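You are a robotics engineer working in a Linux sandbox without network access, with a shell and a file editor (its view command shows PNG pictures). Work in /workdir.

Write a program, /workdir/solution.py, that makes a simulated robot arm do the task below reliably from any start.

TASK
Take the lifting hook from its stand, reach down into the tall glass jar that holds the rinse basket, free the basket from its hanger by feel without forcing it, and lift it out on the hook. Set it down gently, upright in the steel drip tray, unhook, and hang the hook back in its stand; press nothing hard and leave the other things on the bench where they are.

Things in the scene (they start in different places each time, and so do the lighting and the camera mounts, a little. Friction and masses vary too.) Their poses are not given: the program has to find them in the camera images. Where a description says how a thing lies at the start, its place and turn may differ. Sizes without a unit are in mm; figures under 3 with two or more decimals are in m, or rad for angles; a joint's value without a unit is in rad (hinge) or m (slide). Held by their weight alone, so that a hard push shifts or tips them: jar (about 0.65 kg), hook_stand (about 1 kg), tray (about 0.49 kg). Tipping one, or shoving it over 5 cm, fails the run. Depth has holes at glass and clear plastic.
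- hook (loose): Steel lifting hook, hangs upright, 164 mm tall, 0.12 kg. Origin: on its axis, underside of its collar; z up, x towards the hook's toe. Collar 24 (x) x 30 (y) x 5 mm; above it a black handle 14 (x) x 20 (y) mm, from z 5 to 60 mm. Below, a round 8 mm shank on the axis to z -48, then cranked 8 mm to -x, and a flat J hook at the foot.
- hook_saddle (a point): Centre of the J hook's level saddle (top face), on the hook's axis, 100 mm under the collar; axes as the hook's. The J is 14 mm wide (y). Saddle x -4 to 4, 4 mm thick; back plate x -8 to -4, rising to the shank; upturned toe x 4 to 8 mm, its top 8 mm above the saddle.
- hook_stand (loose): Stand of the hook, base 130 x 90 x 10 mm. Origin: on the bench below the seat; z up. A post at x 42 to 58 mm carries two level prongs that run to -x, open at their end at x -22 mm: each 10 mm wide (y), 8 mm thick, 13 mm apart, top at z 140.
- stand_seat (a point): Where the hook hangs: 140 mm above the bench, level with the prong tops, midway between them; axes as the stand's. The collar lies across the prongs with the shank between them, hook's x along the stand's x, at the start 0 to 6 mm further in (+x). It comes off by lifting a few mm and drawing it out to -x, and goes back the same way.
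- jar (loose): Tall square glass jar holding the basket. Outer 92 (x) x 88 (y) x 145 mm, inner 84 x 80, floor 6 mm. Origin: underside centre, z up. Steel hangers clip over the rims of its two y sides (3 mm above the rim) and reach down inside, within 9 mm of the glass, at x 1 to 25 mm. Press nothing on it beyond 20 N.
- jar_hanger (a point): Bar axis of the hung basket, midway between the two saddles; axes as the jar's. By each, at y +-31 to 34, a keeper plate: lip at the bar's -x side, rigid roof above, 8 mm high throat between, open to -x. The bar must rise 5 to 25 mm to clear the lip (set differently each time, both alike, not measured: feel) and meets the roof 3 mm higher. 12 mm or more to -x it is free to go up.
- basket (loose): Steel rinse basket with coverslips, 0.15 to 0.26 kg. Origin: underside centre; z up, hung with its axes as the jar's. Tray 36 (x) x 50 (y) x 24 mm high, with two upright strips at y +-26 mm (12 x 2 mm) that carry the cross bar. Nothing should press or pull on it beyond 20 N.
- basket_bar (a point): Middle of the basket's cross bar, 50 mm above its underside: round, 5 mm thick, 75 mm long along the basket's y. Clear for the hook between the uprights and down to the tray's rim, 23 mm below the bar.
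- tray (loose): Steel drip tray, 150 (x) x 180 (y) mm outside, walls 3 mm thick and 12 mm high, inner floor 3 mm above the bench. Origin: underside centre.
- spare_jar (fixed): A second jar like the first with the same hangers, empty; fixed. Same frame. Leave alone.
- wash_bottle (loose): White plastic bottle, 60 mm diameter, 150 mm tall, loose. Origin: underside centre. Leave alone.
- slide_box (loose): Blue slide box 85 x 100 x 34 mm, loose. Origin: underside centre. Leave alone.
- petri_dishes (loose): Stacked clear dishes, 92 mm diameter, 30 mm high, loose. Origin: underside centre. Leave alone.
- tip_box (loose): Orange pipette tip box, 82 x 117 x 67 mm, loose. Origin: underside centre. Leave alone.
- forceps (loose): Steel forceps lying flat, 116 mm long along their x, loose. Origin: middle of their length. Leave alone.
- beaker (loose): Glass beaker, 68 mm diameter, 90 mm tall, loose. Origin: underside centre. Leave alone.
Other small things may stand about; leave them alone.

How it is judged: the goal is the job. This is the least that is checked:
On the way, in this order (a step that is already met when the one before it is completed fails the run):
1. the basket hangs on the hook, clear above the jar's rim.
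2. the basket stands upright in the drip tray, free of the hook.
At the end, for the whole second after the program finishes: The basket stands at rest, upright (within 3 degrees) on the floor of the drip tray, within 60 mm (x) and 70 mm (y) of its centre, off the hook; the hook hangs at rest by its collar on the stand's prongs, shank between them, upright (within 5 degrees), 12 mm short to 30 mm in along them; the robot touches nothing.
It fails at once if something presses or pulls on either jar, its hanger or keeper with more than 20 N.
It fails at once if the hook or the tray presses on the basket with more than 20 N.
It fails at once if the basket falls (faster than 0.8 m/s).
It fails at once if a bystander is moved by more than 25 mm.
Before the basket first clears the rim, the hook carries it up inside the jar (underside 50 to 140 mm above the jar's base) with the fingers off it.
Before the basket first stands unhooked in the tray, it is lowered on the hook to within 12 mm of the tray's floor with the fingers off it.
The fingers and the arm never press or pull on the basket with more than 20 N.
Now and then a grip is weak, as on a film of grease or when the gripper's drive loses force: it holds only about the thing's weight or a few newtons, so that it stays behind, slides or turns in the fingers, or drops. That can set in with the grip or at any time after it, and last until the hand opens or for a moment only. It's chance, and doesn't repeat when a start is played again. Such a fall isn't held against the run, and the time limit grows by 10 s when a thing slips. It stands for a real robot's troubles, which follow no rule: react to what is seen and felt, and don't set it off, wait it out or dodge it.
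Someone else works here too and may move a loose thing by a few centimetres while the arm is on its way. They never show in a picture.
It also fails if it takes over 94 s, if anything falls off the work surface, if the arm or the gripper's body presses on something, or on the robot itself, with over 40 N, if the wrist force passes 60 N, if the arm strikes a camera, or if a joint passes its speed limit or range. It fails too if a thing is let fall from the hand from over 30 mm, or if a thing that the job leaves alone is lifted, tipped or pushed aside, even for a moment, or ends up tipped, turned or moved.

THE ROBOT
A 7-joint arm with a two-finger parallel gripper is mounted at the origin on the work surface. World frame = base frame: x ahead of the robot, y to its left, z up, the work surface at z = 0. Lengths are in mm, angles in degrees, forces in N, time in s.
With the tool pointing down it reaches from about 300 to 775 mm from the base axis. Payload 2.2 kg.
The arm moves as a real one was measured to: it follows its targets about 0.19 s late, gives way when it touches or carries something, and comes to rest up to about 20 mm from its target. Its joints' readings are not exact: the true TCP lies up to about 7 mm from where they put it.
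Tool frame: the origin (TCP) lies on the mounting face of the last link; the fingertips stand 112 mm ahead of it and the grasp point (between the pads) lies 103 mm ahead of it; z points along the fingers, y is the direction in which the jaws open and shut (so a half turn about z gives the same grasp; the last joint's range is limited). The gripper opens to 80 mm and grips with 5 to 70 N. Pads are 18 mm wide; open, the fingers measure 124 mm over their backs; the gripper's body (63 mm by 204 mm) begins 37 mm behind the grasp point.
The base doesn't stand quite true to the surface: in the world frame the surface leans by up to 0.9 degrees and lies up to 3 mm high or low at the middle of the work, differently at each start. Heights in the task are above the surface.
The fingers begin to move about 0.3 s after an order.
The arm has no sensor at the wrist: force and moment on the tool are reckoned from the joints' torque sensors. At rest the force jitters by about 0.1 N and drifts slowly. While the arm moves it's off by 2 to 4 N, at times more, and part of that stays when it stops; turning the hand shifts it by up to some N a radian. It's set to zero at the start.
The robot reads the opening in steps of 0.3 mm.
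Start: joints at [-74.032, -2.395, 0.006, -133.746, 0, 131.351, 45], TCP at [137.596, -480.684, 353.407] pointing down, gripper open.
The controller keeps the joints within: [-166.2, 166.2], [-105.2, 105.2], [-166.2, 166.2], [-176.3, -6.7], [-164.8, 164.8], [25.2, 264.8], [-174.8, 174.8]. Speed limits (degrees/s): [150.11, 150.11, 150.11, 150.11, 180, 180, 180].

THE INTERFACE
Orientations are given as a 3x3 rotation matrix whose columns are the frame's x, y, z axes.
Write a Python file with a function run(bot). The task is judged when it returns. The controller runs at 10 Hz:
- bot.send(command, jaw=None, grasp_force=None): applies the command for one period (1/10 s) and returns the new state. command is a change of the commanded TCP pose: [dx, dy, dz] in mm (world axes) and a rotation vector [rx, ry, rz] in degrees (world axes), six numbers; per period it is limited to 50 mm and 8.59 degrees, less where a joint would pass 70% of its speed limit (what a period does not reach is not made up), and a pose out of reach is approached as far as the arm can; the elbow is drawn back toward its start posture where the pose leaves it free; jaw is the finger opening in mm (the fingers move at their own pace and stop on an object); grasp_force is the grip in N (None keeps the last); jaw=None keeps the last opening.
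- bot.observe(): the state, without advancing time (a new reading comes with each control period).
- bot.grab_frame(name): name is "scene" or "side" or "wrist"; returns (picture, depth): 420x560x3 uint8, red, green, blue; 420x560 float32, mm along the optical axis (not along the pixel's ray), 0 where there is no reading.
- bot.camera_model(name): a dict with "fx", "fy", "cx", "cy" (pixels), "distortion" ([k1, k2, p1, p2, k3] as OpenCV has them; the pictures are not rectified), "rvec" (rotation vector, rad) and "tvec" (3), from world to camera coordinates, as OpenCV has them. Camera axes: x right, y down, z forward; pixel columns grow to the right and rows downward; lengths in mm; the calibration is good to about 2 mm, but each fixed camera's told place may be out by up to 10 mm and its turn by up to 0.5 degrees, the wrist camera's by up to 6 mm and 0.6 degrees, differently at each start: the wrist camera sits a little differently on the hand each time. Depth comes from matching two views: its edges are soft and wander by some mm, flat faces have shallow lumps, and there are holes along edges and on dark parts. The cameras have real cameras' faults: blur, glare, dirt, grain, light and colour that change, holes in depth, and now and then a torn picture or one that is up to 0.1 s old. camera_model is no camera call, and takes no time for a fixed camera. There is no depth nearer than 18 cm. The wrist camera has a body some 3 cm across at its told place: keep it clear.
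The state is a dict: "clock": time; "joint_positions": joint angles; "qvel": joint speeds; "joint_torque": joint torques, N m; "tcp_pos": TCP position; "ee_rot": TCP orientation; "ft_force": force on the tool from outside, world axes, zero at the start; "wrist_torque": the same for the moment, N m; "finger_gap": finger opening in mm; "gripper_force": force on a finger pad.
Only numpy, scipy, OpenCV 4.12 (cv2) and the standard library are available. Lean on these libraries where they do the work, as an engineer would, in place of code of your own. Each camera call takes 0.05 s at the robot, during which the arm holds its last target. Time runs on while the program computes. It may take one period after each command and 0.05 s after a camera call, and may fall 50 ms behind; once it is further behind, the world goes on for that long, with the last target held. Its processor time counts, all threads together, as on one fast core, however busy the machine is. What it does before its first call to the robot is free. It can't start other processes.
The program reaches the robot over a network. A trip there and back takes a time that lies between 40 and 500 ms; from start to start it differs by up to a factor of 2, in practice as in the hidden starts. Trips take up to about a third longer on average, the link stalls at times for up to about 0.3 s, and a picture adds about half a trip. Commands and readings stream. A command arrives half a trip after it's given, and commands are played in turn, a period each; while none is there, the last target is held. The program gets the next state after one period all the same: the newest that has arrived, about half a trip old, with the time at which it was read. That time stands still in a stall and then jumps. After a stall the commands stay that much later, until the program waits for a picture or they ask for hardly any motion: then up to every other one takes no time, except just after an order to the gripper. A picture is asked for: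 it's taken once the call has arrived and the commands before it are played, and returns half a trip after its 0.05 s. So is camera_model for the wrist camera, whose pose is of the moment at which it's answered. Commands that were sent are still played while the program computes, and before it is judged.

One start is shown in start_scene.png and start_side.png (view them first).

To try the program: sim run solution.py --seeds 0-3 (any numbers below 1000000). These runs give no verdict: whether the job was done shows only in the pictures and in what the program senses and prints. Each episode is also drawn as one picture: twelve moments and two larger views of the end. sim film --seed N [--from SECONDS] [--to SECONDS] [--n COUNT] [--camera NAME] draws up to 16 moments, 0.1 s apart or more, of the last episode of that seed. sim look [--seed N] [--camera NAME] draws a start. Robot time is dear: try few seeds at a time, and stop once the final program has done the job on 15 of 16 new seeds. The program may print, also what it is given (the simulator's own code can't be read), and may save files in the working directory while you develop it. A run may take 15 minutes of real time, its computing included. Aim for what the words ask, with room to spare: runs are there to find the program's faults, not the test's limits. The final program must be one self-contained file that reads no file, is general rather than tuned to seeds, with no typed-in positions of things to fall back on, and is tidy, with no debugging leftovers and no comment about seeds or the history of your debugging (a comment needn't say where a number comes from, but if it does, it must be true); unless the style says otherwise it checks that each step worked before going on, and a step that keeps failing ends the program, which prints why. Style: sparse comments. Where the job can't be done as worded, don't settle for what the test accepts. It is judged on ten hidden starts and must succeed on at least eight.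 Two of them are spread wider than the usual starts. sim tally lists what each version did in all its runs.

View /workdir/start_scene.png

View /workdir/start_side.png

```bash
cd /workdir; ls -la; sim --help; sim run --help; sim look --help; sim film --help; nproc; python3 -c "import cv2,scipy,numpy;print(cv2.__version__,scipy.__version__,numpy.__version__)"; pip list 2>/dev/null
```

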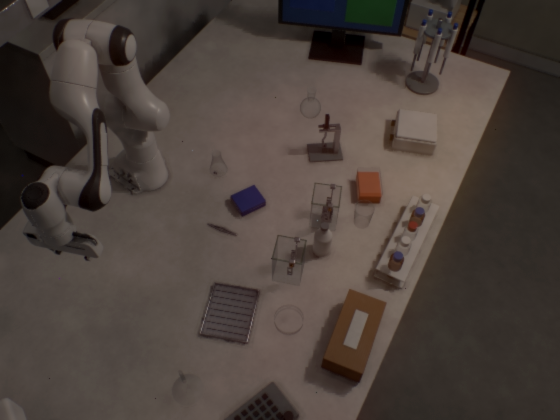

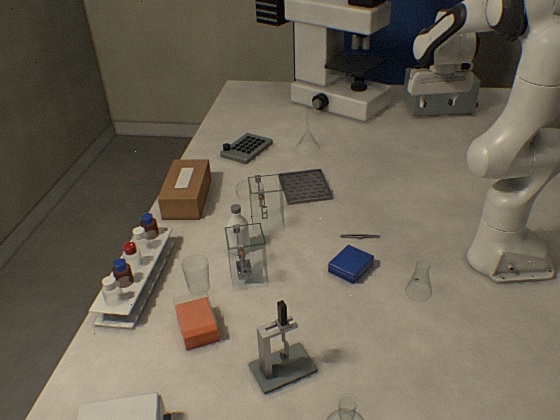

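```text
total 604
drwxr-xr-x  3 agent agent   4096 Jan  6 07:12 .
drwxr-xr-x 23 root  root    4096 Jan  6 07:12 ..
drwxr-xr-x  2 agent agent   4096 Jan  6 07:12 pics
-rw-r--r--  1 agent agent 214900 Jan  1  1970 start_scene.png
-rw-r--r--  1 agent agent 386169 Jan  1  1970 start_side.png
usage: sim [-h] {run,look,film,tally} ...

positional arguments:
  {run,look,film,tally}

options:
  -h, --help            show this help message and exit
usage: sim run [-h] [--seeds SEEDS] [--film] program

positional arguments:
  program

options:
  -h, --help     show this help message and exit
  --seeds SEEDS
  --film
usage: sim look [-h] [--seed SEED] [--camera CAMERA]

options:
  -h, --help       show this help message and exit
  --seed SEED
  --camera CAMERA
usage: sim film [-h] [--seed SEED] [--from START] [--to STOP] [--n N]
                [--camera CAMERA]

options:
  -h, --help       show this help message and exit
  --seed SEED
  --from START
  --to STOP
  --n N
  --camera CAMERA
4
4.12.0 1.16.1 2.3.5
```

```bash
cd /workdir; ls pics; cat > probe.py <<'E'
import numpy as np, pickle, time, os
def run(bot):
    s=bot.observe(); print(s)
    d={}
    for n in ['scene','side','wrist']:
        d[n]=(bot.grab_frame(n),bot.camera_model(n)); print(n,d[n][1],bot.observe()['clock'])
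    d['s']=bot.observe()
    k=0
    while os.path.exists(f'/workdir/data/p{k}.pkl'): k+=1
    pickle.dump(d,open(f'/workdir/data/p{k}.pkl','wb'))
    print(k)
E
mkdir -p data; time sim run probe.py --seeds 0-1; ls data pics; sim tally
```

```bash
cd /workdir; for s in 1 2 3; do sim look --seed $s; done; ls pics
```

```text
seed 0: ran (1.84 s)
  peaks (forces smoothed over 0.04 s; joint_speed as a share of its limit): {'wrist_N': 0.06, 'joint_speed': 0.0}
  printed:
    {'clock': 0.0, 'joint_positions': array([-7.40323284e+01, -1.99508545e+00,  7.89952966e-03, -1.33700349e+02,
           -1.16784831e-04,  1.31352166e+02,  4.50009579e+01]), 'qvel': array([-0.06551848, -0.05508736, -0.0672777 , -0.0382704 ,  0.02524982,
            0.13295936, -0.00121493]), 'joint_torque': array([ -0.07557534, -27.52109846,  -0.08823061,  21.33669002,
             0.46912541,   2.45893139,  -0.02928579]), 'tcp_pos': array([ 137.71296189, -481.03616089,  350.25811448]), 'ee_rot': array([[ 2.75206257e-01, -9.61383700e-01, -1.70222037e-03],
           [-9.61365455e-01, -2.75211521e-01,  5.92291801e-03],
           [-6.16266749e-03,  6.43176626e-06, -9.99981011e-01]]), 'ft_force': array([0., 0., 0.]), 'wrist_torque': array([-0.00319948, -0.00206954, -0.00481252]), 'gripper_force': 0.0, 'finger_gap': 80.54899999999999}
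    scene {'fx': 535.2666666666668, 'fy': 535.0216666666666, 'cx': 276.6183333333333, 'cy': 212.91833333333335, 'distortion': array([0., 0., 0., 0., 0.]), 'rvec': array([ 2.45839386,  0.63260312, -0.19656149]), 'tvec': array([-468.52807645, -140.20747089, 2012.14210464])} 0.1167
    side {'fx': 529.4333333333334, 'fy': 529.4333333333334, 'cx': 294.20000000000005, 'cy': 221.98333333333332, 'distortion': array([-0.0024,  0.    ,  0.    ,  0.    ,  0.    ]), 'rvec': array([ 0.1997219 , -2.74731185,  1.41382577]), 'tvec': array([ 537.65339292,  136.63631253, 1448.98311076])} 0.2667
    wrist {'fx': 339.99875, 'fy': 339.955, 'cx': 275.39625, 'cy': 213.56875, 'distortion': array([-0.04981,  0.05189, -0.00034,  0.00079, -0.01515]), 'rvec': array([-0.42615842,  3.03017605,  0.4835945 ]), 'tvec': array([ 17.13169289, 435.67944119, 489.66517503])} 0.5167
    1
seed 1: ran (1.7 s)
  peaks (forces smoothed over 0.04 s; joint_speed as a share of its limit): {'wrist_N': 0.06, 'joint_speed': 0.0}
  printed:
    {'clock': 0.0, 'joint_positions': array([-7.40317739e+01, -1.99541206e+00,  5.83051113e-03, -1.33701060e+02,
           -1.06361373e-05,  1.31353524e+02,  4.49998821e+01]), 'qvel': array([-0.05502842,  0.00859405,  0.0722063 ,  0.06620095,  0.04757685,
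            0.04570198,  0.02499264]), 'joint_torque': array([  0.31917564, -27.62190074,   0.32216127,  21.29751407,
             0.47773139,   2.45490358,  -0.02991218]), 'tcp_pos': array([ 137.69992106, -481.03855223,  350.2577142 ]), 'ee_rot': array([[ 2.75197778e-01, -9.61386140e-01, -1.69484233e-03],
           [-9.61367991e-01, -2.75202997e-01,  5.90735449e-03],
           [-6.14567442e-03,  3.67634112e-06, -9.99981115e-01]]), 'ft_force': array([0., 0., 0.]), 'wrist_torque': array([ 0.00474905, -0.0108656 ,  0.0032147 ]), 'gripper_force': 0.0, 'finger_gap': 80.54899999999999}
    scene {'fx': 535.2666666666668, 'fy': 535.0216666666666, 'cx': 276.6183333333333, 'cy': 212.91833333333335, 'distortion': array([0., 0., 0., 0., 0.]), 'rvec': array([ 2.44296369,  0.62136154, -0.20928363]), 'tvec': array([-478.86426281, -137.46433612, 1991.35125692])} 0.1
    side {'fx': 529.4333333333334, 'fy': 529.4333333333334, 'cx': 294.20000000000005, 'cy': 221.98333333333332, 'distortion': array([-0.0024,  0.    ,  0.    ,  0.    ,  0.    ]), 'rvec': array([ 0.14287788, -2.74200229,  1.41643368]), 'tvec': array([ 539.84020548,  114.20302629, 1473.27541489])} 0.2167
    wrist {'fx': 339.99875, 'fy': 339.955, 'cx': 275.39625, 'cy': 213.56875, 'distortion': array([-0.04981,  0.05189, -0.00034,  0.00079, -0.01515]), 'rvec': array([-0.42612595,  3.03018786,  0.48358123]), 'tvec': array([ 17.1316316 , 435.68207552, 489.66313307])} 0.3833
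    0
2 run
data:
p0.pkl
p1.pkl

pics:
version 1, probe.py: 2 runs, on seeds 0-1; peak wrist force 0 N, highest fall 0 mm, largest shift of a thing to be left alone 0 mm
The program as it stands hasn't run.

real	0m5.049s
user	0m0.021s
sys	0m0.007s
```

```text
picture: /workdir/pics/look_1.png
picture: /workdir/pics/look_2.png
picture: /workdir/pics/look_3.png
look_1.png
look_2.png
look_3.png
```

View /workdir/pics/look_1.png

View /workdir/pics/look_2.png

View /workdir/pics/look_3.png

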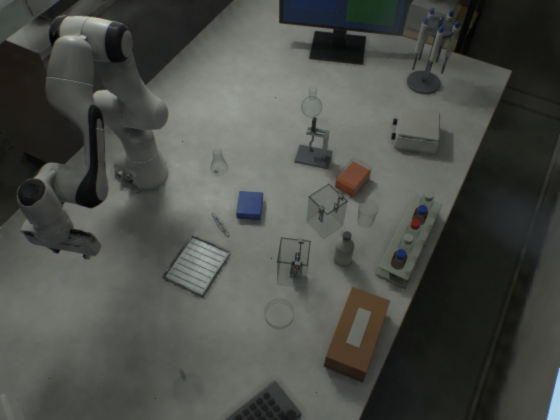

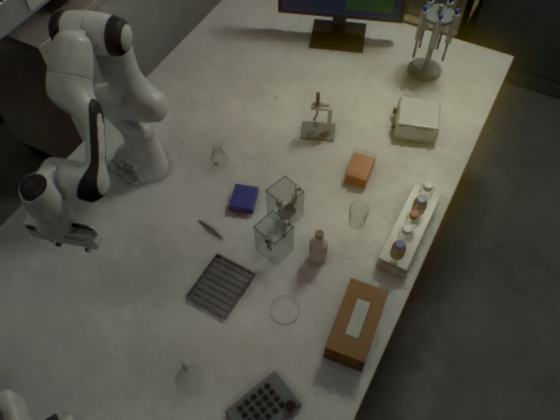

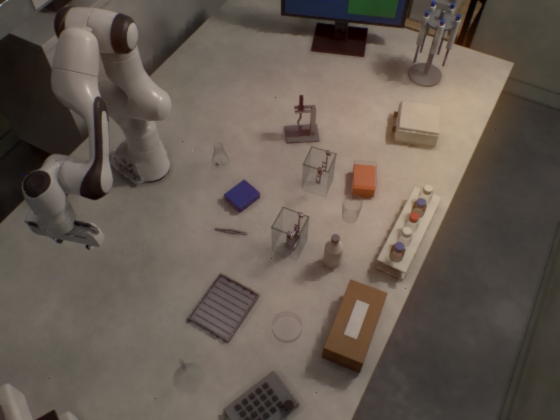

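```bash
cd /workdir; cat > v.py <<'E'
import pickle,cv2,numpy as np
np.set_printoptions(precision=3,suppress=True)
d=pickle.load(open('data/p1.pkl','rb'))
rows=[]
for n in ['scene','side','wrist']:
    (im,de),c=d[n]
    R=cv2.Rodrigues(c['rvec'])[0]; p=-R.T@c['tvec']; print(n,p,R.T)
    if n=='wrist':
        s=d['s']; print(s['ee_rot'].T@(p-s['tcp_pos']), s['ee_rot'].T@R.T)
    u,v=np.meshgrid(np.arange(560),np.arange(420))
    P=np.stack([(u-c['cx'])/c['fx']*de,(v-c['cy'])/c['fy']*de,de],-1)@R+p
    h=cv2.applyColorMap(np.clip((P[...,2]+20)/200*255,0,255).astype('u1'),cv2.COLORMAP_TURBO); h[de==0]=0
    rows.append(np.hstack([im[...,::-1],h]))
cv2.imwrite('pics/a.png',np.vstack(rows))
E
python3 v.py
```

View /workdir/pics/a.png

```text
scene [1020.562 -893.764 1564.459] [[ 0.876  0.395 -0.276]
 [ 0.482 -0.715  0.507]
 [ 0.003 -0.577 -0.817]]
side [ 401.785 1163.445  944.594] [[-0.991 -0.094  0.099]
 [-0.135  0.575 -0.807]
 [ 0.019 -0.813 -0.582]]
wrist [ 172.591 -539.771  329.759] [[-0.961 -0.262 -0.086]
 [-0.276  0.913  0.299]
 [-0.     0.311 -0.95 ]]
[ 66.192 -17.357  20.089] [[ 0.001 -0.952 -0.305]
 [ 1.     0.001 -0.   ]
 [ 0.    -0.305  0.952]]
```

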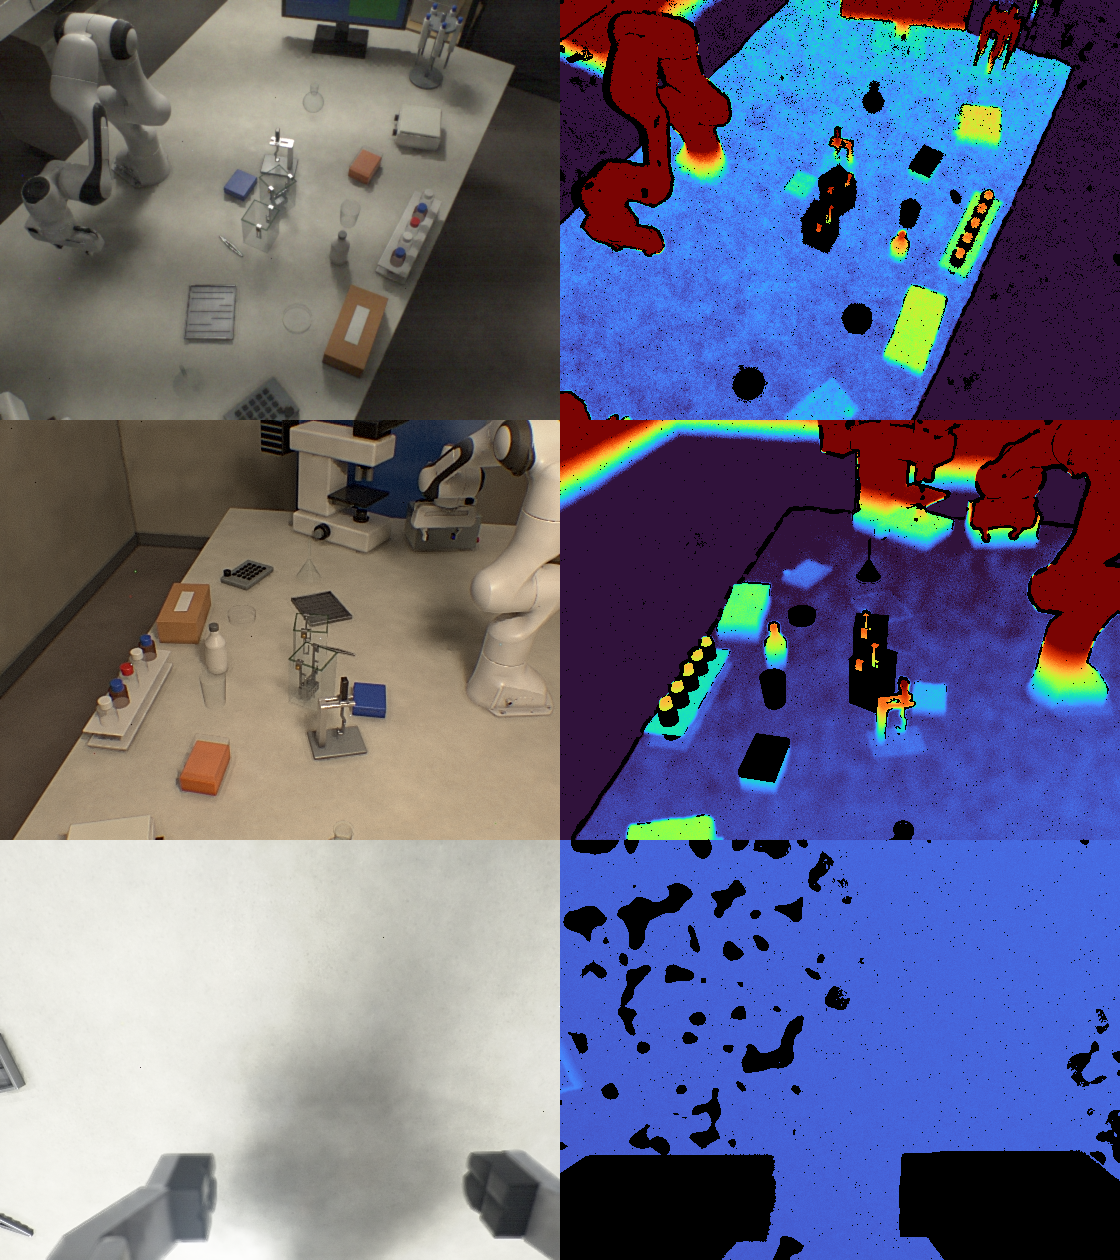

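```bash
cd /workdir; cat > probe.py <<'E'
import numpy as np, pickle, time, os
from scipy.spatial.transform import Rotation as Ro
def down(yaw): return Ro.from_euler('z',yaw,degrees=True).as_matrix()@np.diag([1.,-1,-1])
def run(bot):
    s=bot.observe(); log=[]; pics=[]
    st=dict(p=s['tcp_pos'].copy(),R=s['ee_rot'].copy())
    def step(p,R,**k):
        s=bot.send(np.r_[p-st['p'],Ro.from_matrix(R@st['R'].T).as_rotvec(degrees=True)],**k)
        st['p']=p;st['R']=R; log.append((p.copy(),R.copy(),s)); return s
    def go(p,yaw,T,w=8):
        p=np.array(p,float);p0=st['p'];R0=st['R'];rv=Ro.from_matrix(down(yaw)@R0.T).as_rotvec();n=int(T*10)
        for i in range(1,n+1):
            t=i/n;a=t*t*(3-2*t); step(p0+a*(p-p0),Ro.from_rotvec(a*rv).as_matrix()@R0)
        for i in range(w): step(st['p'],st['R'])
    def lin(v,n):
        for i in range(n): step(st['p']+np.array(v)/10,st['R'])
    def pic():
        pics.append((bot.grab_frame('wrist'),bot.camera_model('wrist'),bot.observe()))
    go([480,0,560],0,2.8);pic()
    go([400,230,400],20,1.5);pic()
    go([400,230,360],110,2);pic()
    go([470,60,420],0,2.2);pic()
    go([470,60,400],90,2.2);pic()
    go([470,60,420],0,2.2)
    lin([0,0,-5],30);lin([0,0,0],10);lin([0,0,5],30);lin([0,0,0],10)
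    lin([5,0,0],30);lin([0,0,0],10);lin([-5,0,0],30);lin([0,0,0],10)
    lin([0,5,0],30);lin([0,0,0],10);lin([0,-5,0],30);lin([0,0,0],10)
    go([400,-280,400],0,2);pic()
    pickle.dump((log,pics),open(f'/workdir/data/e1.pkl','wb'))
E
sim run probe.py --seeds 0
cat > plot.py <<'E'
import numpy as np,cv2
def plot(t,panels,fn,W=1500,H=190):
    out=[]
    for name,Y in panels:
        Y=np.asarray(Y,float).reshape(len(t),-1); im=np.full((H,W,3),255,'u1')
        lo,hi=np.nanmin(Y),np.nanmax(Y); hi=max(hi,lo+1e-6)
        X=lambda x:(x-t[0])/(t[-1]-t[0])*(W-60)+55
        Z=lambda y:H-15-(y-lo)/(hi-lo)*(H-25)
        s=10**np.floor(np.log10((hi-lo)/3)); s*= 1 if (hi-lo)/s<9 else 2 if (hi-lo)/s<18 else 5
        for y in np.arange(np.ceil(lo/s)*s,hi,s):
            cv2.line(im,(55,int(Z(y))),(W,int(Z(y))),(220,)*3);cv2.putText(im,'%g'%round(y,3),(2,int(Z(y))+4),0,.4,(0,0,0))
        for x in np.arange(np.ceil(t[0]),t[-1],1 if t[-1]-t[0]<40 else 2):
            cv2.line(im,(int(X(x)),0),(int(X(x)),H),(220,)*3);cv2.putText(im,'%d'%x,(int(X(x)),H-2),0,.35,(0,0,0))
        for k in range(Y.shape[1]):
            cv2.polylines(im,[np.int32(np.c_[X(np.array(t)),Z(Y[:,k])]*16)],False,[(0,0,220),(0,160,0),(220,0,0),(0,0,0),(200,0,200),(0,180,180),(180,180,0)][k],1,cv2.LINE_AA,4)
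        cv2.putText(im,name,(60,12),0,.5,(0,0,0));out.append(im)
    cv2.imwrite(fn,np.vstack(out))
def hm(pic):
    (im,de),c,s=pic
    R=cv2.Rodrigues(c['rvec'])[0]; p=-R.T@c['tvec']
    u,v=np.meshgrid(np.arange(560),np.arange(420))
    P=np.stack([(u-c['cx'])/c['fx']*de,(v-c['cy'])/c['fy']*de,de],-1)@R+p
    h=cv2.applyColorMap(np.clip((P[...,2]+20)/230*255,0,255).astype('u1'),cv2.COLORMAP_TURBO); h[de==0]=0
    return np.hstack([im[...,::-1],h])
E
cat > v.py <<'E'
import pickle;from plot import *
from scipy.spatial.transform import Rotation as Ro
log,pics=pickle.load(open('data/e1.pkl','rb'))
t=np.array([l[2]['clock'] for l in log]);c=np.array([l[0] for l in log]);p=np.array([l[2]['tcp_pos'] for l in log]);f=np.array([l[2]['ft_force'] for l in log]);m=np.array([l[2]['wrist_torque'] for l in log])
r=np.array([Ro.from_matrix(l[2]['ee_rot']@l[1].T).as_rotvec(degrees=True) for l in log])
i=np.searchsorted(t,20)
plot(t,[('err',np.clip(p-c,-15,15)),('rot',np.clip(r,-3,3)),('p',p-p[i]),('pc',np.clip(p-p[i],-20,20)),('f',f),('m',m)],'pics/b.png')
cv2.imwrite('pics/a.png',np.vstack([hm(x) for x in pics[:3]]));cv2.imwrite('pics/c.png',np.vstack([hm(x) for x in pics[3:]]))
E
python3 v.py
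```

View /workdir/pics/a.png

View /workdir/pics/c.png

View /workdir/pics/b.png

```text
seed 0: ran (47.22 s)
  peaks (forces smoothed over 0.04 s; joint_speed as a share of its limit): {'wrist_N': 1.04, 'joint_speed': 0.36}
seed 0 drawn, picture: /workdir/pics/film_3_0.png
1 run
```

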